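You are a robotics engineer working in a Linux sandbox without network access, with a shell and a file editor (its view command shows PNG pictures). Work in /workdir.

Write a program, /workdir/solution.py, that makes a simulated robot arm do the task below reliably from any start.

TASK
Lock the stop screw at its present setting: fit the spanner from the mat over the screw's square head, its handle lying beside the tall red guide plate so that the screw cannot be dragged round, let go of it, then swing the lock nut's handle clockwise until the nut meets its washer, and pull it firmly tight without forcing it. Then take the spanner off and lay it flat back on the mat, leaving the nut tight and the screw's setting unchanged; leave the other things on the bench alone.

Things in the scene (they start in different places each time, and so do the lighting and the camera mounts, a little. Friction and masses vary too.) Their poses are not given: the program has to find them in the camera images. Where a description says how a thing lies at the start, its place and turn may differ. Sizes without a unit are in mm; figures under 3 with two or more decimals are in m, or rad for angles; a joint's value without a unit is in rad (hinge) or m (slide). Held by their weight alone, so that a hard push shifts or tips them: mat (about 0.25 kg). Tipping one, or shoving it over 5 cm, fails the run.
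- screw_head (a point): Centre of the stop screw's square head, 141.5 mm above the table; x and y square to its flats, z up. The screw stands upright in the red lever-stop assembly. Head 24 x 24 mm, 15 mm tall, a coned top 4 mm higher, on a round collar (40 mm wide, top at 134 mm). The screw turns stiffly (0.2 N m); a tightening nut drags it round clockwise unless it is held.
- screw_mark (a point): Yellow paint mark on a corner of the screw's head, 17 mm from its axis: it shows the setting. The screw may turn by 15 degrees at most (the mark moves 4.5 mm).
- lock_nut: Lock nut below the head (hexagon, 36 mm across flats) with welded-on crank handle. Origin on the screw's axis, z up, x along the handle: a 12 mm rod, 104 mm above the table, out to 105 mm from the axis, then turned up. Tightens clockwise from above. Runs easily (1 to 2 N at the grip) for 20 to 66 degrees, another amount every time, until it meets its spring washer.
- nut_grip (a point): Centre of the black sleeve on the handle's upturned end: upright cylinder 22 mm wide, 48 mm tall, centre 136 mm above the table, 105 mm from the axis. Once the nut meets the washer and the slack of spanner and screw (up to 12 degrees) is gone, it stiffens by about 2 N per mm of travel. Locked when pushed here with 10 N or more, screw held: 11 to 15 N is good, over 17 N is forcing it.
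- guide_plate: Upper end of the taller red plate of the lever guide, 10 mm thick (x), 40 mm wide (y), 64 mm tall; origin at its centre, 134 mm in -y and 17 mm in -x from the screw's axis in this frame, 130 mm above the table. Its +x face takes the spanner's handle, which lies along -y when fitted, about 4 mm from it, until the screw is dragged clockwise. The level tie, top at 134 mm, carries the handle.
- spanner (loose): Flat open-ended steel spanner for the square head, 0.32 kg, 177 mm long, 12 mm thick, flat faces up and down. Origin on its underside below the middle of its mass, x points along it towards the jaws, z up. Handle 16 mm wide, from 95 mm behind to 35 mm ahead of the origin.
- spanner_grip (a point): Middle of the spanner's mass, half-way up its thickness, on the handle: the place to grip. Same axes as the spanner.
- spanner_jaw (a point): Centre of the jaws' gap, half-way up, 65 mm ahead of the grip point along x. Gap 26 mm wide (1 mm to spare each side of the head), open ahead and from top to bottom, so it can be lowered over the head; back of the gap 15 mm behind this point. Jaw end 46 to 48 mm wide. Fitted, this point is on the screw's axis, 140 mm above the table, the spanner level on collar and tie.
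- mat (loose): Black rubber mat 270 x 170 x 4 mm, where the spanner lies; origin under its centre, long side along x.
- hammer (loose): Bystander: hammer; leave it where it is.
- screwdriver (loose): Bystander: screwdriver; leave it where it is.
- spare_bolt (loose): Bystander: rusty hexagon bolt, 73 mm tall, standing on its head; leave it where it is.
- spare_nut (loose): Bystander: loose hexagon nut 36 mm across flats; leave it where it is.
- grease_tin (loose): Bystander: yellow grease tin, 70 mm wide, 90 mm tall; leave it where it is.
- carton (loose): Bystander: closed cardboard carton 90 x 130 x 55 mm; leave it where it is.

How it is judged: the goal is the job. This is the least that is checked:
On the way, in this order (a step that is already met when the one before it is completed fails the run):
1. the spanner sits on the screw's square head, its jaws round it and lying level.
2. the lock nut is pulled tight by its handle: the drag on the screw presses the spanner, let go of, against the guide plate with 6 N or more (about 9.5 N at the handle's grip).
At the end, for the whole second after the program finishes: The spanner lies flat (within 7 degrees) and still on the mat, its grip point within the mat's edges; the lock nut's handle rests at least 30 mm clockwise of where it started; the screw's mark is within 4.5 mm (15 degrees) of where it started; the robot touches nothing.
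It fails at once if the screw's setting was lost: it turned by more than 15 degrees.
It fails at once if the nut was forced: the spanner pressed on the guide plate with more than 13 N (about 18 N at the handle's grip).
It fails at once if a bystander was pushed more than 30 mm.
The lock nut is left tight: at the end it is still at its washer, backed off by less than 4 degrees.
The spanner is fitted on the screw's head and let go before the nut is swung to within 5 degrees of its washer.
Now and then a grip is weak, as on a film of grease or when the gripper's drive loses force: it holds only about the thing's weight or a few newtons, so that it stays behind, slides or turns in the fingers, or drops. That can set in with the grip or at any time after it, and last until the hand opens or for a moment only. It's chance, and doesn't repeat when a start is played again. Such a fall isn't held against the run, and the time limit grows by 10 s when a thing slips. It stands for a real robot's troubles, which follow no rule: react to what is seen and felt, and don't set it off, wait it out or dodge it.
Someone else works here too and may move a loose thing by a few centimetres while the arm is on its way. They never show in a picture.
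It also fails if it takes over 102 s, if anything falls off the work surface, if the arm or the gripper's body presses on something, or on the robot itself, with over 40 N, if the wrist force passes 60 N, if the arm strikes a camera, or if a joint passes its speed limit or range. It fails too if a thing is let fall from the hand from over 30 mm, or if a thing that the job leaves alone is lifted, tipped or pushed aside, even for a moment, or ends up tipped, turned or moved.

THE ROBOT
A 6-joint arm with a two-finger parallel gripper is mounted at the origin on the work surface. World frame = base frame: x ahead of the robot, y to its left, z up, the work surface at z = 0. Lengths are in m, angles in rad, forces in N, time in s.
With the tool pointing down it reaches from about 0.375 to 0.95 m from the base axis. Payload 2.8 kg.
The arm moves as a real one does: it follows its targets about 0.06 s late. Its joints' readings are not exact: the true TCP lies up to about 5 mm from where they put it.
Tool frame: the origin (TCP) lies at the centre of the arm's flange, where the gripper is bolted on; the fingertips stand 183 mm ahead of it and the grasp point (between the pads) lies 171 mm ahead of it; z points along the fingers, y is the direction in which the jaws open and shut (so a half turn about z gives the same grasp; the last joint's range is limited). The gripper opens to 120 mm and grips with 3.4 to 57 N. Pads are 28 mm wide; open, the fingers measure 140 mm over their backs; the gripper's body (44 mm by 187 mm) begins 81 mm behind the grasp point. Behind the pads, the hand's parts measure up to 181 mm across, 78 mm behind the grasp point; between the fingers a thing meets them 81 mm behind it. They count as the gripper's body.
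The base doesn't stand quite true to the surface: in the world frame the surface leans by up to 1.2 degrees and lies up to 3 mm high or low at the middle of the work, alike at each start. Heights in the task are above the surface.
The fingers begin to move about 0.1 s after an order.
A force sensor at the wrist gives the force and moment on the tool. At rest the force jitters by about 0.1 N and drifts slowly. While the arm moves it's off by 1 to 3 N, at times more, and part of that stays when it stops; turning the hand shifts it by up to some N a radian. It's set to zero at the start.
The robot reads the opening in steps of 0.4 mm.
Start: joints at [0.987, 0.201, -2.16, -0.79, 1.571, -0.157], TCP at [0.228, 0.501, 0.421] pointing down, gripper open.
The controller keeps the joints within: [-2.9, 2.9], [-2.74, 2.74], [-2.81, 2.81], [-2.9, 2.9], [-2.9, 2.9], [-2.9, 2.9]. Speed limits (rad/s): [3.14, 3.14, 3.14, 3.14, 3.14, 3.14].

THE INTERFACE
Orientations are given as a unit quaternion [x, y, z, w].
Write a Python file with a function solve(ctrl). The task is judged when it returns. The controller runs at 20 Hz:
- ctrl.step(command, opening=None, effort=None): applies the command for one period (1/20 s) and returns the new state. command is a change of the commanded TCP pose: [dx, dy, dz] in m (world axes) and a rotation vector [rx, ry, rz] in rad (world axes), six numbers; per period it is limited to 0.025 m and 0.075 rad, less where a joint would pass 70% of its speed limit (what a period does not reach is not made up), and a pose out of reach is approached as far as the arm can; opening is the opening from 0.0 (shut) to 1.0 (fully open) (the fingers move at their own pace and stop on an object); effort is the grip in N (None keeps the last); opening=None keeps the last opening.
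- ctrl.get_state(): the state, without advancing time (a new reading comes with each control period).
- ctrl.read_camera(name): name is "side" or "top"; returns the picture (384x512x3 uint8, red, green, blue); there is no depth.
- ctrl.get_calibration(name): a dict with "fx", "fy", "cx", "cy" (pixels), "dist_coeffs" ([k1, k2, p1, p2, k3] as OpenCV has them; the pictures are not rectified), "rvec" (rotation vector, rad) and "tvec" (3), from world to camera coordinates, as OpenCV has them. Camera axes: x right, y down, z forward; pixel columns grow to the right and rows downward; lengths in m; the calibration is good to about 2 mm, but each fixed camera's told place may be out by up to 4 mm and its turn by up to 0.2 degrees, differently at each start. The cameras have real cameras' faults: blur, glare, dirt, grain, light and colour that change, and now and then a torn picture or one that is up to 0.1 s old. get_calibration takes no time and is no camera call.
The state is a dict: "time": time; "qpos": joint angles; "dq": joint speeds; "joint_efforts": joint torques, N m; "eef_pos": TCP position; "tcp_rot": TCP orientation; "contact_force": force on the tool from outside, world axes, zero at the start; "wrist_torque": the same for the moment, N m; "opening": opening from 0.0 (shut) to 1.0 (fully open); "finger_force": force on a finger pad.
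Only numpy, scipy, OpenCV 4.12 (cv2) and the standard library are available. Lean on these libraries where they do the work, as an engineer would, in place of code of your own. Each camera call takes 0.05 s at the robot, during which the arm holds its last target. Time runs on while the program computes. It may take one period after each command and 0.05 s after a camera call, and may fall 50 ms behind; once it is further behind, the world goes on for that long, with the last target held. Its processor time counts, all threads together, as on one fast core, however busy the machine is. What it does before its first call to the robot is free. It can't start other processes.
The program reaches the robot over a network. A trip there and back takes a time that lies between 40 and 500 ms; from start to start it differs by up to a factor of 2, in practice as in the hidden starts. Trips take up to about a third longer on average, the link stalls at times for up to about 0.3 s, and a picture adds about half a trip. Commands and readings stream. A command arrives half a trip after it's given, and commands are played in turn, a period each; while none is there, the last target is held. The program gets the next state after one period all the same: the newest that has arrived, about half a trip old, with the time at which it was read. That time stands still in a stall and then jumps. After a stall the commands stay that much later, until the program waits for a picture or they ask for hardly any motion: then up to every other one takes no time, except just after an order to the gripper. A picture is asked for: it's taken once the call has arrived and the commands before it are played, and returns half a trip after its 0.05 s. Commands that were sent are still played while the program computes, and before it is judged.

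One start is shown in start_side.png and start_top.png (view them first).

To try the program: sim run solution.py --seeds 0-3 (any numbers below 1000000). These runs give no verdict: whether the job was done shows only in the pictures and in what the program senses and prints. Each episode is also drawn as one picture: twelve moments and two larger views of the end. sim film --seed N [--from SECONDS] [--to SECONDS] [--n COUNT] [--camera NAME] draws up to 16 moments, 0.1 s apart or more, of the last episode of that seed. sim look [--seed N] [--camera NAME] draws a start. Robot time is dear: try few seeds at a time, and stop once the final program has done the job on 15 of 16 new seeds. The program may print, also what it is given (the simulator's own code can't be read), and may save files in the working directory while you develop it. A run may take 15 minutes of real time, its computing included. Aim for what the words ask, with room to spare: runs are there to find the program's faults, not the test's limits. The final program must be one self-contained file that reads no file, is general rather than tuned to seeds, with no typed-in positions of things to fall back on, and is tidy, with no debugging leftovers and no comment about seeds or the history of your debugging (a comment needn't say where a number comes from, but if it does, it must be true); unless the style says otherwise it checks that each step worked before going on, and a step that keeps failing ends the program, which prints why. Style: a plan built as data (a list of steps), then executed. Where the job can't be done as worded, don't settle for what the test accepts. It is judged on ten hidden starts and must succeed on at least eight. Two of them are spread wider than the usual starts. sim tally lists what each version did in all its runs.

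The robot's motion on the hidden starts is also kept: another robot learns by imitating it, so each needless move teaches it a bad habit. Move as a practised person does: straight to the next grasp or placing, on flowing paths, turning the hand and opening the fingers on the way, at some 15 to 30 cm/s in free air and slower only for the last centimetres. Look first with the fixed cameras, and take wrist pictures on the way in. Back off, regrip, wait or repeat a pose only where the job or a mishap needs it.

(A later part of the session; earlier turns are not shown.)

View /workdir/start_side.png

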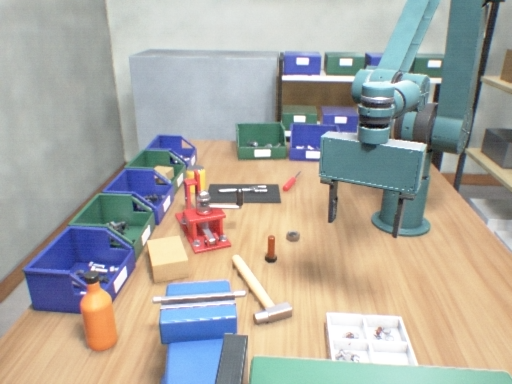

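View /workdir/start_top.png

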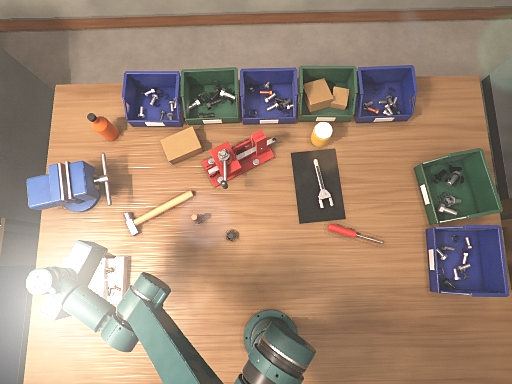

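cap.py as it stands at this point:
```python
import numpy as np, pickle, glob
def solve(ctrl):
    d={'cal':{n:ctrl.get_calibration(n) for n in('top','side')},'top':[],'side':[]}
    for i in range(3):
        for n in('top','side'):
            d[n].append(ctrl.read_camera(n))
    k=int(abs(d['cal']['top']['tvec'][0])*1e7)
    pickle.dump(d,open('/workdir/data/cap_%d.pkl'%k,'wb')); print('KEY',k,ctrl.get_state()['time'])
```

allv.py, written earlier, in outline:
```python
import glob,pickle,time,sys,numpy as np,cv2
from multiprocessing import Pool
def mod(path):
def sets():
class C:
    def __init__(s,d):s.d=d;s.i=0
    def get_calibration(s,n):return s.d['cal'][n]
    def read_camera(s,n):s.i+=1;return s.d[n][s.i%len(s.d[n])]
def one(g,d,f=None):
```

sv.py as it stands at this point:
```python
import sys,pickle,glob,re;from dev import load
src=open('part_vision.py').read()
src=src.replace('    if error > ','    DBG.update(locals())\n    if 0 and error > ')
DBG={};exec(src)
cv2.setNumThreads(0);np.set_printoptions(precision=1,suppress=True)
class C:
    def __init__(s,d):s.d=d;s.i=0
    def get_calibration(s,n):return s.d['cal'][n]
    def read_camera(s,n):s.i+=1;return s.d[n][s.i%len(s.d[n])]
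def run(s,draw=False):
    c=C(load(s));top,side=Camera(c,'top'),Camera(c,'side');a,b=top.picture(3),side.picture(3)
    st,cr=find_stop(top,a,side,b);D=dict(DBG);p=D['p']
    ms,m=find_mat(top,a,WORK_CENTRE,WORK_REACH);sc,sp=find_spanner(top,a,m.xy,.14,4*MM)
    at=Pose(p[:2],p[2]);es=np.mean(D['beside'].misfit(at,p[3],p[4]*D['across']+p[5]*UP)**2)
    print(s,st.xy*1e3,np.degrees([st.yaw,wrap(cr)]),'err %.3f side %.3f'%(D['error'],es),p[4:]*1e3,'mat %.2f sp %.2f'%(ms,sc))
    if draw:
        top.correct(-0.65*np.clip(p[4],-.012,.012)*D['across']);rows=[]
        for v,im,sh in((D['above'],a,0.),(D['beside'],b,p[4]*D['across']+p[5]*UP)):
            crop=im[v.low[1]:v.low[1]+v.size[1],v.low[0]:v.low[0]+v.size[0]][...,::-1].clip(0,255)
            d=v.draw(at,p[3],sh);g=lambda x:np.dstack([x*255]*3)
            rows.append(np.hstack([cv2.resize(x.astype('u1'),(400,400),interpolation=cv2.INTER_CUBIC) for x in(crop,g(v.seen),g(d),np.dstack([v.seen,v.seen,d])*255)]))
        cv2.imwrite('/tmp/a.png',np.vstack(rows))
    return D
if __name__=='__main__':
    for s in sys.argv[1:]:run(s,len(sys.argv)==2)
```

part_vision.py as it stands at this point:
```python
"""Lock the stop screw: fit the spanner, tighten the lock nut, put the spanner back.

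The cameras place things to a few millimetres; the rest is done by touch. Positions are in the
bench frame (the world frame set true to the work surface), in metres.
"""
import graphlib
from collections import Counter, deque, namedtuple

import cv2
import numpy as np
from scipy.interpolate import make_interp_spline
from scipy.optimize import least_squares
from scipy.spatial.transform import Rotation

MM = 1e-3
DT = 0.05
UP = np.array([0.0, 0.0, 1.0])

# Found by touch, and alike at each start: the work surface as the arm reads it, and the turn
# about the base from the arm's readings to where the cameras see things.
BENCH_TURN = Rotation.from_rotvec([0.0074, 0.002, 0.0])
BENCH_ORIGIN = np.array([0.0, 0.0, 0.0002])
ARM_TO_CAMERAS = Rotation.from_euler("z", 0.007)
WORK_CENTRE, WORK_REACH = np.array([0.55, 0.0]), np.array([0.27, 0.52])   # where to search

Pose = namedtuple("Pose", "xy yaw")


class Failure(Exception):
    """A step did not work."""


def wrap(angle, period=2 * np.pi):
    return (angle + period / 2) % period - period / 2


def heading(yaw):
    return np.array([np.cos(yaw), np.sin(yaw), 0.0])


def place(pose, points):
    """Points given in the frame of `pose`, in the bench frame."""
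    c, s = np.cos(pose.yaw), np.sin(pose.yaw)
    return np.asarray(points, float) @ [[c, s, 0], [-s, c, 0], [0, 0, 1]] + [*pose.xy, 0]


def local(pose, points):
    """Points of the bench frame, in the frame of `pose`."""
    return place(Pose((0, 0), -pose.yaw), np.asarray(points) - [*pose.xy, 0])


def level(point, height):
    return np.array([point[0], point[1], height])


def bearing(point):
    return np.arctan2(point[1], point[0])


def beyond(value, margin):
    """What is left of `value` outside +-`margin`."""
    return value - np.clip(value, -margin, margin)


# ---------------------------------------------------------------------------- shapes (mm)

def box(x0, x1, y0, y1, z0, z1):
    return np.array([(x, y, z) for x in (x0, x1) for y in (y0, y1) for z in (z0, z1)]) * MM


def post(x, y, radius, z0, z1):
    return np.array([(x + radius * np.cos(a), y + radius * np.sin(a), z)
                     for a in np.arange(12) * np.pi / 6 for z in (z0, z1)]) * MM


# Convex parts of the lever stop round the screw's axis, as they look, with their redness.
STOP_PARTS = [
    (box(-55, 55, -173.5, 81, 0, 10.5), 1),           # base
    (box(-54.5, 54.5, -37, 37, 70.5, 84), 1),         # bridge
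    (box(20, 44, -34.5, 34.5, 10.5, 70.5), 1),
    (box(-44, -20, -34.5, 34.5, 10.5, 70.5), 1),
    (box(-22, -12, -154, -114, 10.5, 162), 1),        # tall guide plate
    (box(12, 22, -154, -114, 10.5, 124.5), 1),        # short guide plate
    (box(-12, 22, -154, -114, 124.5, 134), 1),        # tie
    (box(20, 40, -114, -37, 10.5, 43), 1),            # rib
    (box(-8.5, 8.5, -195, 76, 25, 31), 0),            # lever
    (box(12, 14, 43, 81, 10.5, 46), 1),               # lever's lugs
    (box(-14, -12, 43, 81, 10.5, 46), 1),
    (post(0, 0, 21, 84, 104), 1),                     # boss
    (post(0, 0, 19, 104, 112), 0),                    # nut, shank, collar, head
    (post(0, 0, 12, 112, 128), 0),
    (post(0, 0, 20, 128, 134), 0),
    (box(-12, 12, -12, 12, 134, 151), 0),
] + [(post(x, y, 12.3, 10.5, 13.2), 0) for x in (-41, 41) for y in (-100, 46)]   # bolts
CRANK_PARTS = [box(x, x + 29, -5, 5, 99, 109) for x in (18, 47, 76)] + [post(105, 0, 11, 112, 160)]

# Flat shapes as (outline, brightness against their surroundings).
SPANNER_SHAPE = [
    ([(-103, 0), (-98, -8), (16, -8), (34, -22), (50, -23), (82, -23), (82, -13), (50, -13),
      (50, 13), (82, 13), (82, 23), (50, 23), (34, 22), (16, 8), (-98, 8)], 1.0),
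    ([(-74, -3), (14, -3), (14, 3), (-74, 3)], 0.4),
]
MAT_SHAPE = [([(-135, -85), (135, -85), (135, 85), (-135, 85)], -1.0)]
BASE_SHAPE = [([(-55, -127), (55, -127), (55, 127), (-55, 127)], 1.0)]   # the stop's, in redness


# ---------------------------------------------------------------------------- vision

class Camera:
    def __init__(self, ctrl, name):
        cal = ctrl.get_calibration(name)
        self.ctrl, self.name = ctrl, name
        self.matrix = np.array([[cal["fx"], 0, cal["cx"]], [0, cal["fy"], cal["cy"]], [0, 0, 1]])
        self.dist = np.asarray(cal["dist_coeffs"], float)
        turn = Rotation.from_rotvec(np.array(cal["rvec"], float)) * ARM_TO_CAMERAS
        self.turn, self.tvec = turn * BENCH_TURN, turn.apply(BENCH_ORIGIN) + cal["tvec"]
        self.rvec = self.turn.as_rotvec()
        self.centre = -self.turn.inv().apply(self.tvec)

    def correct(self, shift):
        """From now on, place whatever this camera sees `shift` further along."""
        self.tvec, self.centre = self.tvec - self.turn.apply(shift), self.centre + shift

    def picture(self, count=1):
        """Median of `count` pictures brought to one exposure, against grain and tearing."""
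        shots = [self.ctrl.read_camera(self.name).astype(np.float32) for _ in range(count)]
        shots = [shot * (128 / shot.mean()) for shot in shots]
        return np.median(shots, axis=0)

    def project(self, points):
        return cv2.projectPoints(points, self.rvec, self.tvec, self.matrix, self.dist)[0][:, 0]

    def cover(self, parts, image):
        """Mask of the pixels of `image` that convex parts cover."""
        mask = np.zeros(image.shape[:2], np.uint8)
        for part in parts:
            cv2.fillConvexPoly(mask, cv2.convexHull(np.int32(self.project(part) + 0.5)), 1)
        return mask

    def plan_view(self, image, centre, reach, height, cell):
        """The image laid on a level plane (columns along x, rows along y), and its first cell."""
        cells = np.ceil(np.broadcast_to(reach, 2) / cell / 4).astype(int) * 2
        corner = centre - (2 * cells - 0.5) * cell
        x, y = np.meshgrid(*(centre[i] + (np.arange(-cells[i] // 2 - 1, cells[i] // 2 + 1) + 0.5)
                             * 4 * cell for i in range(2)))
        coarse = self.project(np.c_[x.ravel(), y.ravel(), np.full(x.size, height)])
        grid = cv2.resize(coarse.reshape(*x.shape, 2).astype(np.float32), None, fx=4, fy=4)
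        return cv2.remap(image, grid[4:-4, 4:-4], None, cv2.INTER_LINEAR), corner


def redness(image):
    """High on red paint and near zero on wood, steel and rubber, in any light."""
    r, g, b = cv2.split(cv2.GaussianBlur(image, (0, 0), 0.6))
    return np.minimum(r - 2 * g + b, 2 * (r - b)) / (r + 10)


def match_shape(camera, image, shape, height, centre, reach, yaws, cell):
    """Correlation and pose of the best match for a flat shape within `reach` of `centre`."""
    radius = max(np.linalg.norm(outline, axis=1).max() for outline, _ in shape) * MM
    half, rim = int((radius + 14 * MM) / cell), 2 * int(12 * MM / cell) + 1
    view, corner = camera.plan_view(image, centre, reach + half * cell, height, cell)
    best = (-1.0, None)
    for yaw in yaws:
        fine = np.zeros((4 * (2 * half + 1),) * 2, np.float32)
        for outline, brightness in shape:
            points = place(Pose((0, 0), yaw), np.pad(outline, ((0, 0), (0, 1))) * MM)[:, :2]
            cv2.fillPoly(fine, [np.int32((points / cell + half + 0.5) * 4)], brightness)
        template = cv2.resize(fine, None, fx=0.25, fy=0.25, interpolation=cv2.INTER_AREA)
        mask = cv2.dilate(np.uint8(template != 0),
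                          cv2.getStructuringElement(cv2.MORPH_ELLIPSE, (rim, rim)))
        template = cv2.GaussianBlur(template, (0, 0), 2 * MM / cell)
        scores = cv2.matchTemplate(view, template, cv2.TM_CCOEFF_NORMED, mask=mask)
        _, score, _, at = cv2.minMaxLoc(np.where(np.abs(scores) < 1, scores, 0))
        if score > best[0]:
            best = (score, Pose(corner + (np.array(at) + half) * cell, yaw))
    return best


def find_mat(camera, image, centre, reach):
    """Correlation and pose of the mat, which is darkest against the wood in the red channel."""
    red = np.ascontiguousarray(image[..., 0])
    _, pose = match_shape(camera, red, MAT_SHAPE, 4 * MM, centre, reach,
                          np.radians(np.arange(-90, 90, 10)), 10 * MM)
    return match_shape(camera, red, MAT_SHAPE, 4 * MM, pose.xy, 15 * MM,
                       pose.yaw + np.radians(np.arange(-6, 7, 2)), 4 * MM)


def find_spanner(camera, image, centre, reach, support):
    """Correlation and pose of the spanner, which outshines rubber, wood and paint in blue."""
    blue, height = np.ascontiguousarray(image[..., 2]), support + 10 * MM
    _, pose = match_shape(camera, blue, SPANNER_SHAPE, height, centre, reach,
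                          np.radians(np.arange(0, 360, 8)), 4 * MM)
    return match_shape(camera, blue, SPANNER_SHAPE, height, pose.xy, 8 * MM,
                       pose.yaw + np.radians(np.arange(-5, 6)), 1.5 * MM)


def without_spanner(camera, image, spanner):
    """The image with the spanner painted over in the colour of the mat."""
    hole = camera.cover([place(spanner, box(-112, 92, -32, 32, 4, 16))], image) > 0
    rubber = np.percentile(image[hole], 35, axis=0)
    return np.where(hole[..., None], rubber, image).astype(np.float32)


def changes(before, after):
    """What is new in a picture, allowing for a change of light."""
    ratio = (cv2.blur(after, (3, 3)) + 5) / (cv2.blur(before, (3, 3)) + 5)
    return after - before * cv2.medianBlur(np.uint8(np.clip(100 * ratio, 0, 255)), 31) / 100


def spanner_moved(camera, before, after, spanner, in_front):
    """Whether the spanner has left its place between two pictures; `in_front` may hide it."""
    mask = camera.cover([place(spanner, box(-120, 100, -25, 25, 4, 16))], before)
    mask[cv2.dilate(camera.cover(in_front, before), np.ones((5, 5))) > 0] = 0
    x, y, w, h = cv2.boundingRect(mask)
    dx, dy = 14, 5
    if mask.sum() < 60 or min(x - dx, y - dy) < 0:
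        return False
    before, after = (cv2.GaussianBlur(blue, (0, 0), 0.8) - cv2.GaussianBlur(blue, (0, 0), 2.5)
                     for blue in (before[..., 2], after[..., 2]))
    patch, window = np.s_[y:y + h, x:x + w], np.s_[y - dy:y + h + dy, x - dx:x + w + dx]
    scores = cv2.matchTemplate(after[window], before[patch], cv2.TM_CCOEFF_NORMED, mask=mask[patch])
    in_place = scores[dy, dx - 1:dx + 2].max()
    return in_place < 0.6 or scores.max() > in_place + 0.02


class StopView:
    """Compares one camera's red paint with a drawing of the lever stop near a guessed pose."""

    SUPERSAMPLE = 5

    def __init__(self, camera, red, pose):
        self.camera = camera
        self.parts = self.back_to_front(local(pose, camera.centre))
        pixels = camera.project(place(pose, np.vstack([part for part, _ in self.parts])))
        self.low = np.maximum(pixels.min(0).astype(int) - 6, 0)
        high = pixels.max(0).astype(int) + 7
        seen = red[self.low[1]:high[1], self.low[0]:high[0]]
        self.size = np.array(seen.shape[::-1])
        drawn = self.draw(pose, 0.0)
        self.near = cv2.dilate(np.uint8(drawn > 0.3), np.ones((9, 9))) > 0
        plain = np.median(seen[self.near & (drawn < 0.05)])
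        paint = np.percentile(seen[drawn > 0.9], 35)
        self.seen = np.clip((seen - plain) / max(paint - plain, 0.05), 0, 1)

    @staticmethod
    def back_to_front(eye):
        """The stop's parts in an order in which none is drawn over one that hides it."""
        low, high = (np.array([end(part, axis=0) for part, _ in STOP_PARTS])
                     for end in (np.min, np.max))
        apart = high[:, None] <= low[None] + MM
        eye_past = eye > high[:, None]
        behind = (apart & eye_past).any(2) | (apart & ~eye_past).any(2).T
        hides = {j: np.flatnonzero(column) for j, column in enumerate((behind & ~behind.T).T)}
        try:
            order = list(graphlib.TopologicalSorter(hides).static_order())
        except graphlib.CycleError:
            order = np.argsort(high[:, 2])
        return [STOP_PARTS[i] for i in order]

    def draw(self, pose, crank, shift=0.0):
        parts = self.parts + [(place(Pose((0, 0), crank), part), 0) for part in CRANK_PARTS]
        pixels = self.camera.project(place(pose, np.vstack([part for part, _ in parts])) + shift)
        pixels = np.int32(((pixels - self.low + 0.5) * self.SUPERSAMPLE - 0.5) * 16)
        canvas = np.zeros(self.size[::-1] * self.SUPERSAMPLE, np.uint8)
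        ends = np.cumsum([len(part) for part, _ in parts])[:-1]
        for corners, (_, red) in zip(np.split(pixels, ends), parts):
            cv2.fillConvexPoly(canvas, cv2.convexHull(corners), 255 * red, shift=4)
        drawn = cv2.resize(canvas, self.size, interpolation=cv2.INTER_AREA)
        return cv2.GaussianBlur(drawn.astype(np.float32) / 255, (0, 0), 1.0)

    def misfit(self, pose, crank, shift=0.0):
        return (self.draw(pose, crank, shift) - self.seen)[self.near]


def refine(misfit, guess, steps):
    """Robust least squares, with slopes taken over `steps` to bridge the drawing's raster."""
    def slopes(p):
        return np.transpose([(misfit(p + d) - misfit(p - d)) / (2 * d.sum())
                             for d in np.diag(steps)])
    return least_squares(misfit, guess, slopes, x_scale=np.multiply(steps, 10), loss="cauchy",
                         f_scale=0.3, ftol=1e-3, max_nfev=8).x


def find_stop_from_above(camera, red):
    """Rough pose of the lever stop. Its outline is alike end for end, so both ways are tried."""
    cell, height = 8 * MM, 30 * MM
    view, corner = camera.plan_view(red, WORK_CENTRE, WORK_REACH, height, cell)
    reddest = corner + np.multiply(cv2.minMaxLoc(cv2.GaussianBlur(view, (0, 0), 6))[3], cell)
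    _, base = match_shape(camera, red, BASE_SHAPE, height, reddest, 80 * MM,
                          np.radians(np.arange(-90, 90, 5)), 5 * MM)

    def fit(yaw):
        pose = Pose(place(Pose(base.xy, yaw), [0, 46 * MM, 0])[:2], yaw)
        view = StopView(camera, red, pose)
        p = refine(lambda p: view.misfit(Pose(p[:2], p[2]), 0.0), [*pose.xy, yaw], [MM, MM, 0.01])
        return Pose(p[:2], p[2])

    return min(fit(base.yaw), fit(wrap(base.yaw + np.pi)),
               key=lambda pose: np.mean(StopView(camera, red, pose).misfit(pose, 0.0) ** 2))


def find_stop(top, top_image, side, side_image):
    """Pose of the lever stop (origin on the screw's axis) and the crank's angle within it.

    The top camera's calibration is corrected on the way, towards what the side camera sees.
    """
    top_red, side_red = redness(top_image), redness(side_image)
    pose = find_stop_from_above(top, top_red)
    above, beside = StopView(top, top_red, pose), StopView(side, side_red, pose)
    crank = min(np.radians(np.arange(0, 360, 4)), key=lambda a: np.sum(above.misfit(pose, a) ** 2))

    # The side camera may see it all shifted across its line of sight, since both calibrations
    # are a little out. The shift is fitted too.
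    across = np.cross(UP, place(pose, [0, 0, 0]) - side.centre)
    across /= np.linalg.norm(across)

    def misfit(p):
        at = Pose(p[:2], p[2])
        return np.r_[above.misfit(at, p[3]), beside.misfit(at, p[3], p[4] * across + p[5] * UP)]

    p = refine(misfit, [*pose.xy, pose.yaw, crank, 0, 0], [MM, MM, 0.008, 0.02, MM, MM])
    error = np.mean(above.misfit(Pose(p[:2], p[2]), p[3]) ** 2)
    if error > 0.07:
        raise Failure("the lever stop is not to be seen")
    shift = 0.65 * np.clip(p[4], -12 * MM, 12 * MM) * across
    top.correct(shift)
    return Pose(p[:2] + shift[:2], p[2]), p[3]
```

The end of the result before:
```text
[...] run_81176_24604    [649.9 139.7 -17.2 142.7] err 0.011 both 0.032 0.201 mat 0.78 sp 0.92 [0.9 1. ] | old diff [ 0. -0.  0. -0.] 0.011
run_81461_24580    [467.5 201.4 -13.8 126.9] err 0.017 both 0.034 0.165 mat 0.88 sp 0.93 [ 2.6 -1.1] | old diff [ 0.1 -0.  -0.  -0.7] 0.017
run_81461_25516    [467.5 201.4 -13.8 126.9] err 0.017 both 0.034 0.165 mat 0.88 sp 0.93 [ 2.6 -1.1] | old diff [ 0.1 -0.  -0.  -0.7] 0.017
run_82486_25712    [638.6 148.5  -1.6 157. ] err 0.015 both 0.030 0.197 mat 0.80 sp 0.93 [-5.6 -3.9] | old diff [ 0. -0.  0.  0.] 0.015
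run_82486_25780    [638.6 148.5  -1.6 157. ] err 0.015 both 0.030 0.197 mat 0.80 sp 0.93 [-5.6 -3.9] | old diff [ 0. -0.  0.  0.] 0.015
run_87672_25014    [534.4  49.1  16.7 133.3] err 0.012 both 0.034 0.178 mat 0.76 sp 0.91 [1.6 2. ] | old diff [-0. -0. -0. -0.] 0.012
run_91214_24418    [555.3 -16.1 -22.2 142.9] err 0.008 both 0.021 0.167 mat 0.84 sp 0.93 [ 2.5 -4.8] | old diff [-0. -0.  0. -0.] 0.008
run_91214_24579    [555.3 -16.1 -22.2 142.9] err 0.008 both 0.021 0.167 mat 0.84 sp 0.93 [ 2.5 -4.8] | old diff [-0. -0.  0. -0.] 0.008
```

```bash
cd /workdir && sim run cap.py --seeds 200-231 | tail -1; python3 allv.py cap_
```

```bash
cd /workdir && cat > deg.py <<'EOF'
from allv import *
def job2(a):
    k,i=a;rng=np.random.default_rng(i*1000+hash(k)%1000);ref=one(new,S[k])
    def f(top,A,side,B):
        out=[]
        for cam,im in((top,A),(side,B)):
            tgt=ref['st'][:2] if i%2==0 else ref['sp'][:2]
            c=cam.project(np.array([[*tgt*1e-3,0.05]]))[0]+rng.normal(0,25,2)
            y,x=np.mgrid[:384,:512];r=rng.uniform(25,80)
            veil=rng.uniform(40,90)*np.exp(-((x-c[0])**2+(y-c[1])**2)/2/r/r)
            im=im*rng.uniform(.88,1.12,3)+veil[...,None]+rng.normal(0,2,im.shape)
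            out.append(np.clip(im,0,rng.uniform(200,255)).astype('f4'))
        return out
    n=one(new,S[k],f);return k,i,ref,n
if __name__=='__main__':
    R=Pool(4).map(job2,[(k,i) for k in S if k[0]=='s' for i in range(4)])
    for k,i,r,n in R:
        d=n['st']-r['st'];ds=n['sp']-r['sp'];dm=n['mat']-r['mat']
        if np.abs(d[:3]).max()>2 or abs(d[3])>3 or n['err']>.05 or np.abs(ds).max()>2 or n['ms']<.6 or n['sc']<.75 or np.abs(dm).max()>10:print(k,i,d,'err %.3f'%n['err'],np.array(n['both'])*100,ds,dm,'%.2f %.2f'%(n['ms'],n['sc']))
    print(len(R))
EOF
python3 deg.py
```

```text
32 run
cap_10544          [569.3   8.3  25.6 156.9] err 0.007 both 0.024 0.183 mat 0.76 sp 0.93 [-8.9 -8.1] | old diff [-0.  -0.1  0.  -0.2] 0.007
cap_130085         [656.9 128.8   7.2 135.4] err 0.008 both 0.026 0.190 mat 0.79 sp 0.92 [-2.4  3.4] | old diff [-0.  0. -0.  0.] 0.008
cap_139740         [621.6 129.8 -18.4 119.9] err 0.017 both 0.022 0.186 mat 0.79 sp 0.92 [ 3.5 -0.9] | old diff [-0.   0.1  0.   0.1] 0.016
cap_14037          [536.6  18.4  10.9 163. ] err 0.011 both 0.022 0.151 mat 0.78 sp 0.93 [ 3.7 -0.3] | old diff [ 0.   0.  -0.   0.2] 0.011
cap_148076         [535.2 143.7  10.4 130.3] err 0.015 both 0.036 0.196 mat 0.81 sp 0.91 [-0.2  1.2] | old diff [ 0.  -0.1  0.  -0. ] 0.016
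cap_200270         [479.7  54.1 -15.6 122.3] err 0.010 both 0.030 0.156 mat 0.83 sp 0.94 [-3.8  3.5] | old diff [ 0.  -0.1 -0.   0.2] 0.010
cap_201529         [653.1 -12.6  -2.  125.2] err 0.007 both 0.025 0.194 mat 0.84 sp 0.93 [ 7.2 -2.1] | old diff [ 0.1 -0.1  0.  -0. ] 0.007
cap_201765         [534.5 170.4  -5.4 144.5] err 0.009 both 0.022 0.179 mat 0.83 sp 0.89 [-2.4  7.8] | old diff [-0.1  0.2  0.  -0.1] 0.009
cap_209897         [547.5  93.6  43.1 157.9] err 0.030 both 0.043 0.180 mat 0.81 sp 0.91 [0.3 5.9] | old diff [-0.  -0.1  0.  -0.9] 0.030
cap_211182         [567.9 120.2  -8.3 146.1] err 0.017 both 0.029 0.187 mat 0.74 sp 0.94 [-0.8 -1.5] | old diff [-0.   0.1  0.  -0. ] 0.017
cap_214411         [474.7 176.1  -3.7 168.6] err 0.012 both 0.030 0.168 mat 0.63 sp 0.90 [-2.4  1. ] | old diff [ 0.  -0.  -0.  -0.1] 0.012
cap_237773         [635.2 103.4   6.4 166.7] err 0.032 both 0.041 0.178 mat 0.81 sp 0.94 [-0.7  1.1] | old diff [ -9.   94.1 180.8   4. ] 0.174
cap_250572         [564.1 178.2  41.7 154.8] err 0.009 both 0.027 0.183 mat 0.80 sp 0.94 [-5.1 -4. ] | old diff [-0.1  0.2 -0.   0.9] 0.009
cap_263942         [501.8 187.5   4.2 175.3] err 0.006 both 0.021 0.163 mat 0.89 sp 0.94 [4.  2.1] | old diff [ 0.  0. -0.  0.] 0.006
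cap_279564         [511.9 107.9  27.8 144.8] err 0.008 both 0.020 0.166 mat 0.90 sp 0.91 [-0.4 -5.7] | old diff [ 0. -0. -0.  0.] 0.008
cap_298639         [537.6   4.5   6.6 152. ] err 0.005 both 0.022 0.168 mat 0.79 sp 0.93 [-3.7  4.7] | old diff [-0.1 -0.   0.  -0.1] 0.005
cap_300016         [514.6 131.5  21.8 134.7] err 0.010 both 0.032 0.180 mat 0.83 sp 0.92 [ 1.1 -0.8] | old diff [-0.1 -0.1  0.1 -0.5] 0.010
cap_312771         [522.7  46.    8.8 133.2] err 0.008 both 0.026 0.161 mat 0.84 sp 0.92 [-3.1 -3.3] | old diff [-0.1 -0.   0.   0.1] 0.008
cap_338982         [579.4 177.4 -10.5 166.8] err 0.012 both 0.025 0.185 mat 0.71 sp 0.94 [-2.1  2.3] | old diff [ 0.2 -0.4 -0.1 -1.8] 0.012
cap_351186         [648.7 126.1 -17.6 172.5] err 0.055 both 0.061 0.191 mat 0.81 sp 0.92 [1.7 1.7] | old diff [-0.   0.2  0.  -0.1] 0.055
cap_39268          [581.9 144.4 -26.6 144.4] err 0.005 both 0.019 0.164 mat 0.80 sp 0.95 [ 2.2 -6.5] | old diff [-0.1 -0.1  0.1 -0.2] 0.005
cap_40451          [489.2 186.4   6.5 158.7] err 0.010 both 0.027 0.182 mat 0.74 sp 0.91 [-1.4  3.2] | old diff [-0.   0.   0.   0.2] 0.009
cap_42847          [535.9 159.7  12.8 157.2] err 0.020 both 0.037 0.186 mat 0.78 sp 0.90 [-6.5 -3.1] | old diff [ 0. -0. -0. -0.] 0.020
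cap_460886         [487.8  28.5  15.9 118.5] err 0.009 both 0.024 0.156 mat 0.79 sp 0.94 [-1.1  2.7] | old diff [ 0.  -0.1 -0.   0.1] 0.009
cap_4755           [ 538.1   33.2  -13.  -176.7] err 0.006 both 0.020 0.160 mat 0.83 sp 0.92 [ 2.4 -1.2] | old diff [-0.   0.   0.  -0.1] 0.006
cap_61036          [546.8 168.4  24.8 144.8] err 0.010 both 0.026 0.177 mat 0.71 sp 0.93 [ 8.6 -0.3] | old diff [-0.1 -0.   0.  -0. ] 0.010
cap_68127          [625.4 168.9   8.3 132.5] err 0.029 both 0.045 0.203 mat 0.78 sp 0.94 [-3.4 -3.5] | old diff [-0.1  0.1  0.   0.1] 0.029
cap_6897           [667.8 135.4  -2.5 139.1] err 0.023 both 0.044 0.195 mat 0.83 sp 0.90 [2.7 0.5] | old diff [ 0.1 -0.1 -0.  -0.1] 0.023
cap_69438          [562.7  64.2   2.3 147.8] err 0.010 both 0.021 0.171 mat 0.81 sp 0.89 [ 0.  -2.5] | old diff [-0.  0.  0. -0.] 0.010
cap_69704          [539.8  76.1 -26.7 167.2] err 0.009 both 0.022 0.162 mat 0.89 sp 0.93 [-4.7  0.2] | old diff [-0.   0.1  0.   0. ] 0.009
cap_74277          [630.2 116.5  11.9 134. ] err 0.008 both 0.026 0.188 mat 0.83 sp 0.92 [ 4.  -0.8] | old diff [ 0.  -0.   0.  -0.1] 0.008
cap_74990          [614.7 131.2  16.3 149.4] err 0.029 both 0.042 0.193 mat 0.87 sp 0.93 [ 6.2 -3. ] | old diff [-27.7  96.9 179.1 304.7] 0.200
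```

```text
s105 0 [-1.   0.2 -0.6  0.8] err 0.118 [12.7 18.7] [1.  1.5 0. ] [0. 0.] 0.84 0.92
s105 2 [ -0.4  -1.3  -0.3 -84.5] err 0.186 [21.4 24.9] [1.  1.5 0. ] [0. 0.] 0.84 0.92
s11 2 [ -65.8  468.4  -75.9 -126.1] err 0.290 [29.7 36.4] [-3.5  0.   0. ] [-6. -4.] 0.75 0.87
s13 2 [  -1.6   -2.1    0.2 -147. ] err 0.118 [11.8 20.2] [4. 0. 0.] [4. 0.] 0.83 0.94
s14 2 [-0.3 -0.  -0.2  0.1] err 0.061 [ 7.  16.9] [0.5 1.5 0. ] [2. 0.] 0.82 0.90
s14 3 [-0.3  1.7 -0.4  0.4] err 0.066 [ 8.  20.8] [0.  1.5 0. ] [4. 0.] 0.72 0.85
s15 0 [ -1.5  -0.2   0.3 -90.6] err 0.057 [ 5.9 15.2] [1. 0. 0.] [0. 0.] 0.82 0.92
s3 0 [  -2.1   -2.4   -0.2 -107.2] err 0.065 [ 6.9 16.7] [0. 0. 0.] [0. 0.] 0.82 0.93
s3 3 [-2.2 -0.1 -0.2  0.8] err 0.017 [ 2.8 19.7] [-2. -1.  0.] [-2.  0.] 0.79 0.93
s4 1 [-0.4  3.2  0.3  3. ] err 0.045 [ 5.6 18.1] [0. 0. 0.] [0. 0.] 0.82 0.96
s5 2 [-67.7 -98.8 192.5 -77.5] err 0.285 [28.7 31.8] [5.5 0.  0. ] [4. 0.] 0.88 0.93
s7 0 [  -0.8   -2.    -0.1 -200.5] err 0.134 [14.3 19.5] [1.5 0.  0. ] [0. 0.] 0.82 0.94
s7 1 [-0.8  0.8 -0.3  1.4] err 0.061 [ 6.1 19. ] [1.5 0.  0. ] [0. 0.] 0.78 0.93
s7 2 [  -0.9   -2.    -0.1 -193. ] err 0.091 [ 9.3 19.2] [1.  1.5 0. ] [0. 0.] 0.82 0.93
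68
```

```bash
cd /workdir && cat > show.py <<'EOF'
from allv import *
rows=[]
for k in sys.argv[1:]:
    d=S[k];one(new,d);D=dict(new['DBG']);p=D['p'];top=D['top'];top.correct(-0.65*np.clip(p[4],-.012,.012)*D['across']);at=new['Pose'](p[:2],p[2]);row=[]
    for v,im,sh in((D['above'],D['top_image'],0.),(D['beside'],D['side_image'],p[4]*D['across']+p[5]*new['UP'])):
        crop=im[v.low[1]:v.low[1]+v.size[1],v.low[0]:v.low[0]+v.size[0]][...,::-1].clip(0,255)
        dr=v.draw(at,p[3],sh);g=lambda x:np.dstack([x*255]*3)
        row+=[cv2.resize(x.astype('u1'),(260,260),interpolation=cv2.INTER_CUBIC) for x in(crop,g(v.seen),np.dstack([v.seen,v.seen,dr])*255)]
    rows.append(np.hstack(row))
cv2.imwrite('/tmp/b.png',np.vstack(rows))
EOF
python3 show.py cap_351186 s105 cap_237773 cap_209897
```

View /tmp/b.png

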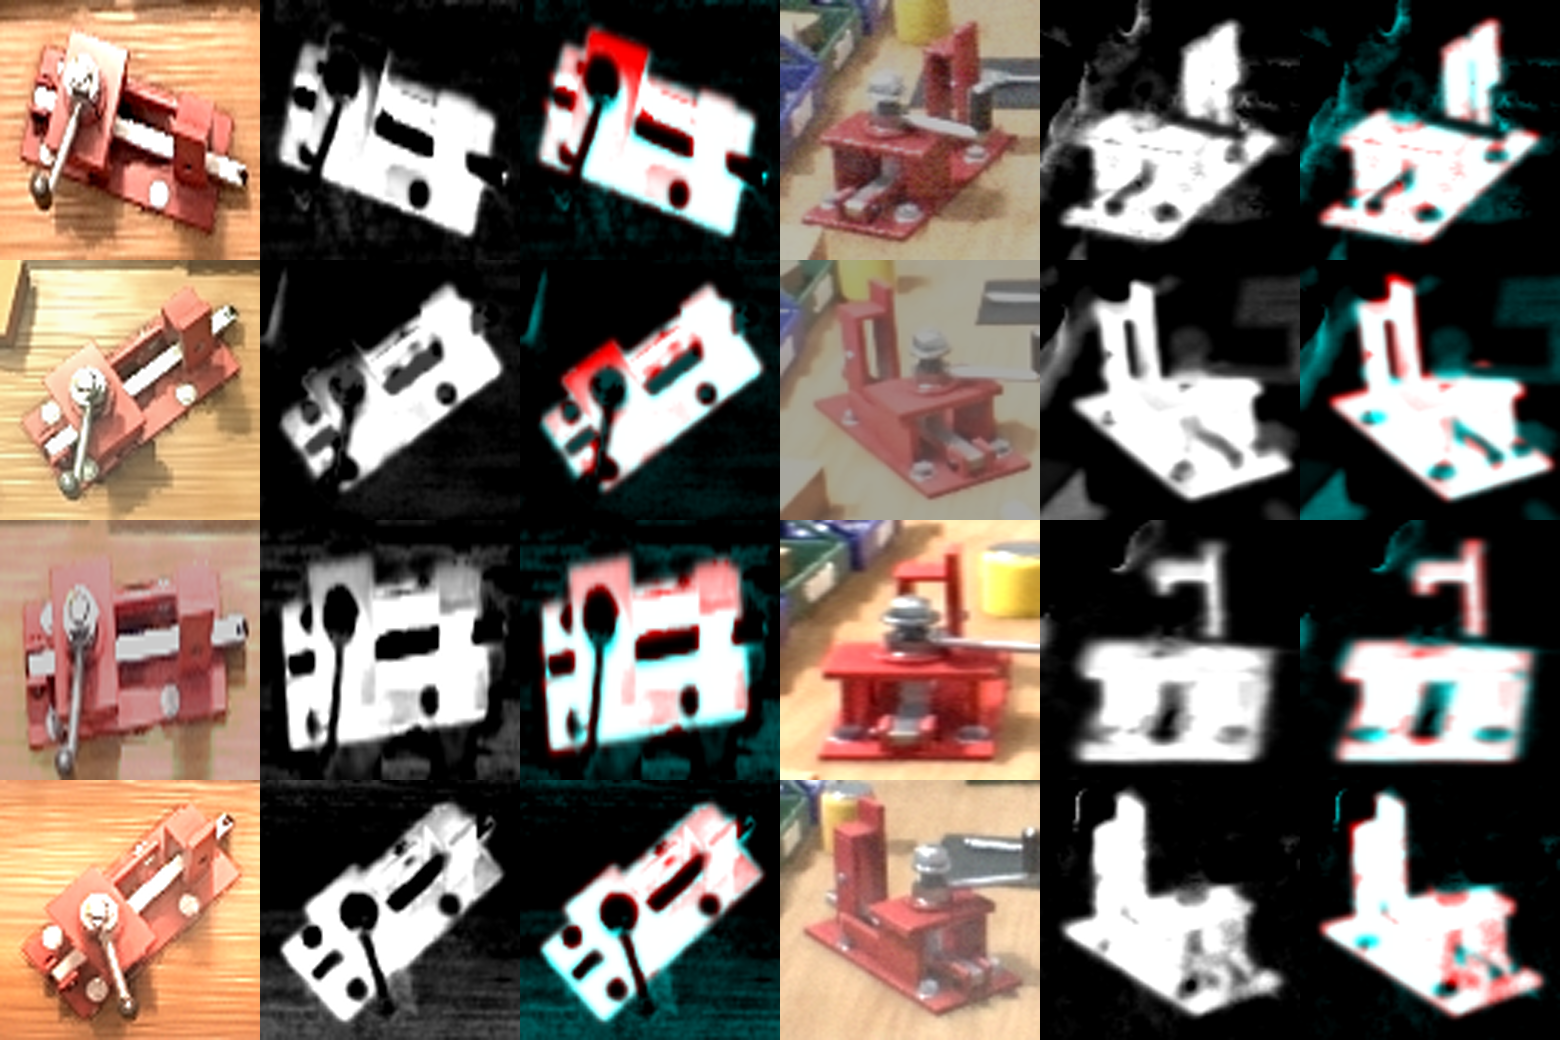

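```bash
cd /workdir && cat > ck.py <<'EOF'
from allv import *
new['BOTH']=False
g=new;Pose=g['Pose'];place=g['place'];A=np.radians(np.arange(0,360,4))
def glare(ref,rng):
    def f(top,A_,side,B):
        out=[]
        for cam,im in((top,A_),(side,B)):
            c=cam.project(np.array([[*ref['st'][:2]*1e-3,0.05]]))[0]+rng.normal(0,20,2)
            y,x=np.mgrid[:384,:512];r=rng.uniform(12,60)
            veil=rng.uniform(30,90)*np.exp(-((x-c[0])**2+(y-c[1])**2)/2/r/r)
            im=im*rng.uniform(.9,1.1,3)+veil[...,None]+rng.normal(0,2,im.shape)
            out.append(np.clip(im,0,rng.uniform(210,255)).astype('f4'))
        return out
    return f
def curves():
    D=g['DBG'];p=D['p'];top=D['top'];top.correct(-0.65*np.clip(p[4],-.012,.012)*D['across']);pose=D['pose']
    m=np.array([np.sum(D['above'].misfit(pose,a)**2) for a in A]);dk=[]
    for cam,im in((top,D['top_image']),(D['side'],D['side_image'])):
        px=np.array([cam.project(place(pose,.105*g['heading'](a)+np.outer([.125,.136,.147],g['UP']))) for a in A]).astype('f4')
        red=cv2.GaussianBlur(im[...,0],(0,0),1.2);dk.append(cv2.remap(red,px,None,cv2.INTER_LINEAR).mean(1))
    return m,dk[0],dk[1]
def job(a):
    k,i=a;ref=one(g,S[k]);n=ref
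    if i:n=one(g,S[k],glare(ref,np.random.default_rng(i*1000+sum(map(ord,k)))))
    return k,i,ref,n,curves()
if __name__=='__main__':
    R=Pool(4).map(job,[(k,i) for k in S if k[0] in 'sc' for i in range(4)]);pickle.dump(R,open('/tmp/ck.pkl','wb'))
EOF
python3 ck.py; python3 - <<'EOF'
import pickle,numpy as np
R=pickle.load(open('/tmp/ck.pkl','rb'));A=np.arange(0,360,4)
np.set_printoptions(precision=2,suppress=True)
z=lambda x:(x-x.mean())/x.std()
for name,f in dict(m=lambda m,t,s:z(m),t=lambda m,t,s:z(t),s=lambda m,t,s:z(s),mt=lambda m,t,s:z(m)+z(t),mts=lambda m,t,s:z(m)+z(t)+z(s),mts2=lambda m,t,s:z(m)+z(t)+.5*z(s)).items():
  for real in(True,False):
    mg=[];off=[]
    for k,i,r,n,c in R:
        if (i==0)!=real or np.abs(n['st']-r['st'])[:3].max()>8:continue
        v=f(*c);d=np.abs((A-r['st'][3]+180)%360-180);mg.append(v[d>16].min()-v[d<=16].min());off.append(d[d<=16][v[d<=16].argmin()])
    print(name,real,len(mg),np.sort(mg)[:8],'bad',np.sum(np.array(mg)<0),'maxoff %.1f'%max(off))
print(sorted((round(n['err'],3),np.abs(n['st']-r['st'])[:3].max().round(1)) for k,i,r,n,c in R if n['err']>.06))
EOF
```

```text
m True 49 [0.04 0.55 0.69 0.96 1.03 1.05 1.14 1.15] bad 0 maxoff 4.5
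m False 135 [-0.92 -0.86 -0.84 -0.69 -0.61 -0.59 -0.54 -0.52] bad 23 maxoff 13.2
t True 49 [-1.99 -1.64 -1.39 -1.36 -1.18 -1.14 -1.01 -0.89] bad 41 maxoff 5.9
t False 135 [-3.09 -2.83 -2.54 -2.42 -2.24 -2.   -1.95 -1.74] bad 94 maxoff 8.5
s True 49 [-0.79 -0.52 -0.46 -0.38 -0.37 -0.37 -0.34 -0.24] bad 16 maxoff 15.3
s False 135 [-1.47 -1.05 -1.02 -0.98 -0.98 -0.9  -0.89 -0.78] bad 37 maxoff 12.8
mt True 49 [-0.49 -0.34  0.03  0.09  0.17  0.42  0.81  0.95] bad 2 maxoff 5.9
mt False 135 [-3.65 -2.36 -1.81 -1.76 -1.46 -1.11 -1.03 -1.01] bad 19 maxoff 12.5
mts True 49 [-1.3  -0.39 -0.08  0.04  0.07  0.2   0.52  0.6 ] bad 3 maxoff 5.5
mts False 135 [-3.53 -2.36 -1.77 -1.67 -1.64 -1.56 -1.43 -1.39] bad 19 maxoff 8.5
mts2 True 49 [-0.86 -0.37 -0.17 -0.12  0.12  0.17  0.73  0.81] bad 4 maxoff 5.9
mts2 False 135 [-3.71 -2.34 -1.71 -1.61 -1.55 -1.35 -1.26 -1.18] bad 19 maxoff 8.5
[(np.float32(0.061), np.float64(1.8)), (np.float32(0.065), np.float64(0.7)), (np.float32(0.065), np.float64(1.0)), (np.float32(0.066), np.float64(0.9)), (np.float32(0.068), np.float64(0.7)), (np.float32(0.069), np.float64(0.6)), (np.float32(0.074), np.float64(0.5)), (np.float32(0.074), np.float64(1.0)), (np.float32(0.075), np.float64(1.3)), (np.float32(0.078), np.float64(3.1)), (np.float32(0.084), np.float64(3.8)), (np.float32(0.089), np.float64(1.9)), (np.float32(0.09), np.float64(0.9)), (np.float32(0.094), np.float64(2.5)), (np.float32(0.096), np.float64(1.9)), (np.float32(0.103), np.float64(1.0)), (np.float32(0.104), np.float64(2.7)), (np.float32(0.104), np.float64(4.5)), (np.float32(0.107), np.float64(4.9)), (np.float32(0.11), np.float64(2.4)), (np.float32(0.113), np.float64(4.2)), (np.float32(0.118), np.float64(2.8)), (np.float32(0.127), np.float64(2.0)), (np.float32(0.159), np.float64(578.5)), (np.float32(0.167), np.float64(579.5)), (np.float32(0.2), np.float64(581.4)), (np.float32(0.214), np.float64(176.4)), (np.float32(0.225), np.float64(70.8)), (np.float32(0.24), np.float64(601.8)), (np.float32(0.256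), np.float64(509.2)), (np.float32(0.261), np.float64(495.0)), (np.float32(0.263), np.float64(568.1)), (np.float32(0.265), np.float64(187.4)), (np.float32(0.27), np.float64(539.5)), (np.float32(0.278), np.float64(531.5))]
```

```bash
cd /workdir && python3 - <<'EOF'
s=open('ck.py').read()
a=s.index("    for cam,im in((top,D['top_image'])");b=s.index('def job')
s=s[:a]+'''    im=cv2.GaussianBlur(D['top_image'],(0,0),.6);r,_,b=cv2.split(im)
    pts=np.array([[x,y,106] for x in range(28,96,4) for y in(-13,0,13)])*1e-3
    px=np.array([top.project(place(Pose(pose.xy,pose.yaw+a),pts)) for a in A]).astype('f4')
    for ch in((r-b)/(r+10),D['top_red']):
        v=cv2.remap(ch,px,None,cv2.INTER_LINEAR).reshape(len(A),-1,3)
        dk.append(-(np.minimum(v[...,0],v[...,2])-v[...,1]))
    return m,dk[0],dk[1]
'''+s[b:]
open('ck.py','w').write(s)
EOF
python3 ck.py; cat > ck2.py <<'EOF'
import pickle,numpy as np
R=pickle.load(open('/tmp/ck.pkl','rb'));A=np.arange(0,360,4)
np.set_printoptions(precision=2,suppress=True)
z=lambda x:(x-x.mean())/x.std()
for name,f in dict(m=lambda m,t,s:z(m),t=lambda m,t,s:z(t.mean(1)),tmed=lambda m,t,s:z(np.median(t,1)),tq=lambda m,t,s:z(np.percentile(t,70,axis=1)),tclip=lambda m,t,s:z(np.clip(t,-.1,0).mean(1)),s=lambda m,t,s:z(s.mean(1)),mt=lambda m,t,s:z(z(m)+z(t.mean(1))),mtc=lambda m,t,s:z(z(m)+z(np.clip(t,-.1,0).mean(1)))).items():
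  for real in(True,False):
    mg=[];off=[]
    for k,i,r,n,c in R:
        if (i==0)!=real or np.abs(n['st']-r['st'])[:3].max()>8:continue
        v=f(*c);d=np.abs((A-r['st'][3]+180)%360-180);mg.append(v[d>16].min()-v[d<=16].min());off.append(d[d<=16][v[d<=16].argmin()])
    print(name,real,len(mg),np.sort(mg)[:8],'bad',np.sum(np.array(mg)<0),'maxoff %.1f'%max(off))
EOF
python3 ck2.py
```

```text
m True 49 [0.04 0.55 0.69 0.96 1.03 1.05 1.14 1.15] bad 0 maxoff 4.5
m False 135 [-0.92 -0.86 -0.84 -0.69 -0.61 -0.59 -0.54 -0.52] bad 23 maxoff 13.2
t True 49 [-0.95 -0.86 -0.08 -0.01  0.05  0.09  0.24  0.26] bad 4 maxoff 3.6
t False 135 [-1.43 -1.32 -1.09 -1.08 -1.07 -0.94 -0.94 -0.75] bad 22 maxoff 12.5
tmed True 49 [-1.34 -0.47 -0.43 -0.37 -0.05  0.06  0.2   0.22] bad 5 maxoff 3.6
tmed False 135 [-1.84 -1.77 -1.57 -1.53 -1.39 -1.04 -0.98 -0.91] bad 29 maxoff 12.5
tq True 49 [-1.27 -0.05 -0.01 -0.01  0.09  0.11  0.12  0.27] bad 4 maxoff 3.7
tq False 135 [-1.2  -0.87 -0.82 -0.7  -0.62 -0.61 -0.59 -0.59] bad 23 maxoff 15.5
tclip True 49 [-1.64 -0.2  -0.19 -0.13  0.02  0.1   0.45  0.45] bad 4 maxoff 5.0
tclip False 135 [-2.64 -2.49 -2.44 -2.   -1.95 -1.57 -1.51 -1.43] bad 22 maxoff 11.3
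s True 49 [-1.3  -1.29 -1.15 -0.95 -0.8  -0.67 -0.63 -0.61] bad 13 maxoff 7.9
s False 135 [-2.16 -2.06 -1.89 -1.85 -1.81 -1.42 -1.38 -1.36] bad 53 maxoff 15.5
mt True 49 [0.76 0.98 1.   1.24 1.33 1.37 1.38 1.42] bad 0 maxoff 3.6
mt False 135 [-0.6  -0.37 -0.06 -0.06  0.03  0.04  0.07  0.26] bad 4 maxoff 12.5
mtc True 49 [0.39 1.29 1.37 1.41 1.45 1.51 1.6  1.6 ] bad 0 maxoff 5.0
mtc False 135 [-1.45 -1.21 -1.01 -0.54 -0.44 -0.24 -0.2  -0.03] bad 8 maxoff 12.5
```

```bash
cd /workdir && python3 - <<'EOF'
s=open('ck.py').read()
s=s.replace("    return m,dk[0],dk[1]\n","""    ab=D['above'];hp=[]
    res=[ab.draw(pose,a)-ab.seen for a in A]
    for sg in(1.5,2.5,4):hp.append([np.sum((x-cv2.GaussianBlur(x,(0,0),sg))[ab.near]**2) for x in res])
    return m,dk[0],np.array(hp)
""")
open('ck.py','w').write(s)
s=open('ck2.py').read()
a=s.index('dict(m=');b=s.index('.items()')
s=s[:a]+"dict(h15=lambda m,t,s:z(s[0]),h25=lambda m,t,s:z(s[1]),h4=lambda m,t,s:z(s[2]),mt=lambda m,t,s:z(z(m)+z(t.mean(1))),ht=lambda m,t,s:z(z(s[1])+z(t.mean(1))))"+s[b:]
open('ck2.py','w').write(s)
EOF
python3 ck.py; python3 ck2.py
```

```text
h15 True 49 [1.18 1.2  1.66 1.9  1.94 2.05 2.3  2.3 ] bad 0 maxoff 3.7
h15 False 135 [-0.71 -0.57 -0.3   0.28  0.34  0.53  0.61  0.61] bad 3 maxoff 12.5
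h25 True 49 [1.02 1.03 1.58 1.68 1.68 1.73 2.09 2.11] bad 0 maxoff 3.7
h25 False 135 [-1.01 -0.85 -0.11  0.03  0.09  0.15  0.42  0.44] bad 3 maxoff 12.5
h4 True 49 [0.78 0.9  1.21 1.42 1.51 1.65 1.79 1.89] bad 0 maxoff 3.9
h4 False 135 [-1.16 -0.94 -0.3  -0.15 -0.11  0.01  0.12  0.23] bad 5 maxoff 13.2
mt True 49 [0.76 0.98 1.   1.24 1.33 1.37 1.38 1.42] bad 0 maxoff 3.6
mt False 135 [-0.6  -0.37 -0.06 -0.06  0.03  0.04  0.07  0.26] bad 4 maxoff 12.5
ht True 49 [1.06 1.28 1.47 1.68 1.74 1.79 1.85 1.92] bad 0 maxoff 2.8
ht False 135 [-0.77 -0.65 -0.07  0.1   0.16  0.21  0.52  0.53] bad 3 maxoff 12.5
```

```bash
cd /workdir && python3 - <<'EOF'
def sub(path, old, new):
    s=open(path).read(); assert s.count(old)==1,(path,old,s.count(old)); open(path,'w').write(s.replace(old,new))
sub('part_vision.py','''        return (self.draw(pose, crank, shift) - self.seen)[self.near]
''','''        return (self.draw(pose, crank, shift) - self.seen)[self.near]

    def detail_misfit(self, pose, crank):
        """Misfit in fine lines only, so that a patch of glare does not pass for the crank."""
        misfit = self.draw(pose, crank) - self.seen
        return np.sum((misfit - cv2.GaussianBlur(misfit, (0, 0), 1.5))[self.near] ** 2)
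''')
sub('part_vision.py','key=lambda a: np.sum(above.misfit(pose, a) ** 2))','key=lambda a: above.detail_misfit(pose, a))')
sub('part_vision.py','if error > 0.07:','if error > 0.11:')
EOF
python3 - <<'EOF'
from ck import *
res={}
for k in [k for k in S if k[0] in 'sc']:
    ref=one(g,S[k])
    for i in range(4):
        c=C(S[k]);top,side=g['Camera'](c,'top'),g['Camera'](c,'side');a,b=top.picture(3),side.picture(3)
        if i:a,b=glare(ref,np.random.default_rng(i*1000+sum(map(ord,k))))(top,a,side,b)
        v,corner=top.plan_view(g['redness'](a),g['WORK_CENTRE'],g['WORK_REACH'],.03,.008)
        y,x=np.mgrid[:v.shape[0],:v.shape[1]];near=np.hypot(corner[0]+x*.008-ref['st'][0]/1e3,corner[1]+y*.008-ref['st'][1]/1e3)<.2
        m=np.median(v)
        for n,w,bt in(('raw',v-m,cv2.BORDER_DEFAULT),('clip',np.clip(v-m,0,.25),cv2.BORDER_DEFAULT),('clipc',np.clip(v-m,0,.25),cv2.BORDER_CONSTANT),('clipc15',np.clip(v-m,0,.15),cv2.BORDER_CONSTANT),('rawc',v-m,cv2.BORDER_CONSTANT)):
            w=cv2.GaussianBlur(w,(0,0),6,borderType=bt);res.setdefault((n,i==0),[]).append(w[near].max()/w[~near].max())
np.set_printoptions(precision=2)
for k in sorted(res):print(k,np.sort(res[k])[:8])
EOF
```

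```text
('clip', False) [0.59 0.89 0.91 0.96 0.97 0.99 0.99 1.  ]
('clip', True) [1.74 1.77 1.79 1.83 1.87 1.95 2.01 2.18]
('clipc', False) [0.66 0.99 0.99 1.   1.02 1.03 1.06 1.09]
('clipc', True) [1.74 2.06 2.18 2.2  2.27 2.33 2.4  2.42]
('clipc15', False) [0.57 0.73 0.74 0.78 0.84 0.84 0.85 0.86]
('clipc15', True) [1.26 1.79 1.87 2.   2.04 2.13 2.17 2.22]
('raw', False) [0.33 0.61 0.71 0.8  0.81 0.84 0.92 0.92]
('raw', True) [1.29 1.77 1.79 1.81 2.   2.2  2.32 2.35]
('rawc', False) [0.33 0.79 0.8  0.81 0.83 0.85 0.92 1.09]
('rawc', True) [1.3  2.26 2.32 2.36 2.36 2.41 2.59 2.65]
```

```bash
cd /workdir && python3 - <<'EOF'
def sub(path, old, new):
    s=open(path).read(); assert s.count(old)==1,(path,old,s.count(old)); open(path,'w').write(s.replace(old,new))
sub('part_vision.py','''    reddest = corner + np.multiply(cv2.minMaxLoc(cv2.GaussianBlur(view, (0, 0), 6))[3], cell)
    _, base = match_shape(camera, red, BASE_SHAPE, height, reddest, 80 * MM,
''','''    painted = np.clip(view - np.median(view), 0, 0.25)
    *_, most = cv2.minMaxLoc(cv2.GaussianBlur(painted, (0, 0), 6, borderType=cv2.BORDER_CONSTANT))
    _, base = match_shape(camera, red, BASE_SHAPE, height, corner + np.array(most) * cell, 80 * MM,
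''')
EOF
cat part_vision.py part_arm.py part_job.py > solution.py; awk 'length>100' solution.py
python3 - <<'EOF'
from allv import *
R=Pool(4).map(job,list(S))
print(len(R),'max err',max(n['err'] for k,n,o in R),'min ratio',min(n['both'][1]/n['both'][0] for k,n,o in R))
for k,n,o in R:
    if np.abs(n['st']-o['st']).max()>1.5:print(k,n['st'],n['st']-o['st'],n['err'],o['err'])
EOF
sim run solution.py --seeds 105
```

```text
95 max err 0.05516389 min ratio 3.1290922
s105 [580.5 172.3  36.1 135.1] [-55.7  82.9 179.9 313. ] 0.032429848 0.15841421
s7 [588.9 156.4   7.1 160.9] [ -9.6  94.5 181.1 156.2] 0.02043062 0.19627479
cap_237773 [635.2 103.4   6.4 166.4] [ -9.   94.1 180.8   3.7] 0.032451794 0.17408006
cap_74990 [614.7 131.3  16.3 149.5] [-27.7  96.9 179.1 304.8] 0.028770903 0.19955498
seed 105: ran (34.71 s, 0.44 s of it while the program computed)
  peaks (forces smoothed over 0.04 s; joint_speed as a share of its limit): {'wrist_N': 21.48, 'joint_speed': 0.44}
  printed:
    nut swung 56 degrees, pulled with 12.6 N
    done: the nut is tight and the spanner is back on the mat
seed 105 drawn, picture: /workdir/pics/film_109_105.png
1 run
```

```bash
cd /workdir && md5sum solution.py && sim run solution.py --seeds 300-303
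```

```bash
cd /workdir && sim run solution.py --seeds 304-307
```

```text
697caf20cbd3e040f7dc36ac5ef0f0a5  solution.py
seed 300: ran (33.77 s, 0.37 s of it while the program computed)
  peaks (forces smoothed over 0.04 s; joint_speed as a share of its limit): {'wrist_N': 24.19, 'joint_speed': 0.28}
  printed:
    nut swung 38 degrees, pulled with 12.6 N
    done: the nut is tight and the spanner is back on the mat
seed 301: ran (32.69 s, 0.42 s of it while the program computed)
  peaks (forces smoothed over 0.04 s; joint_speed as a share of its limit): {'wrist_N': 31.25, 'joint_speed': 0.53}
  printed:
    nut swung 48 degrees, pulled with 12.9 N
    done: the nut is tight and the spanner is back on the mat
seed 302: ran (33.74 s, 0.42 s of it while the program computed)
  peaks (forces smoothed over 0.04 s; joint_speed as a share of its limit): {'wrist_N': 27.67, 'joint_speed': 0.55}
  printed:
    nut swung 39 degrees, pulled with 12.8 N
    done: the nut is tight and the spanner is back on the mat
seed 303: ran (42.69 s, 0.39 s of it while the program computed)
  peaks (forces smoothed over 0.04 s; joint_speed as a share of its limit): {'wrist_N': 21.69, 'joint_speed': 0.3}
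  printed:
    nut swung 53 degrees, pulled with 12.8 N
    draw_off: the spanner does not come off the head
    done: the nut is tight and the spanner is back on the mat
seed 300 drawn, picture: /workdir/pics/film_113_300.png
seed 301 drawn, picture: /workdir/pics/film_113_301.png
seed 302 drawn, picture: /workdir/pics/film_113_302.png
seed 303 drawn, picture: /workdir/pics/film_113_303.png
4 run
```

```text
seed 304: ran (33.18 s, 0.41 s of it while the program computed)
  peaks (forces smoothed over 0.04 s; joint_speed as a share of its limit): {'wrist_N': 20.68, 'joint_speed': 0.35}
  printed:
    nut swung 71 degrees, pulled with 12.5 N
    done: the nut is tight and the spanner is back on the mat
seed 305: ran (34.15 s, 0.44 s of it while the program computed)
  peaks (forces smoothed over 0.04 s; joint_speed as a share of its limit): {'wrist_N': 22.58, 'joint_speed': 0.33}
  printed:
    nut swung 41 degrees, pulled with 12.9 N
    done: the nut is tight and the spanner is back on the mat
seed 306: ran (33.89 s, 0.43 s of it while the program computed)
  peaks (forces smoothed over 0.04 s; joint_speed as a share of its limit): {'wrist_N': 28.71, 'joint_speed': 0.54}
  printed:
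    nut swung 74 degrees, pulled with 13.3 N
    done: the nut is tight and the spanner is back on the mat
seed 307: ran (36.09 s, 0.41 s of it while the program computed)
  peaks (forces smoothed over 0.04 s; joint_speed as a share of its limit): {'wrist_N': 29.88, 'joint_speed': 0.32}
  printed:
    nut swung 59 degrees, pulled with 12.9 N
    done: the nut is tight and the spanner is back on the mat
seed 304 drawn, picture: /workdir/pics/film_117_304.png
seed 305 drawn, picture: /workdir/pics/film_117_305.png
seed 306 drawn, picture: /workdir/pics/film_117_306.png
seed 307 drawn, picture: /workdir/pics/film_117_307.png
4 run
```

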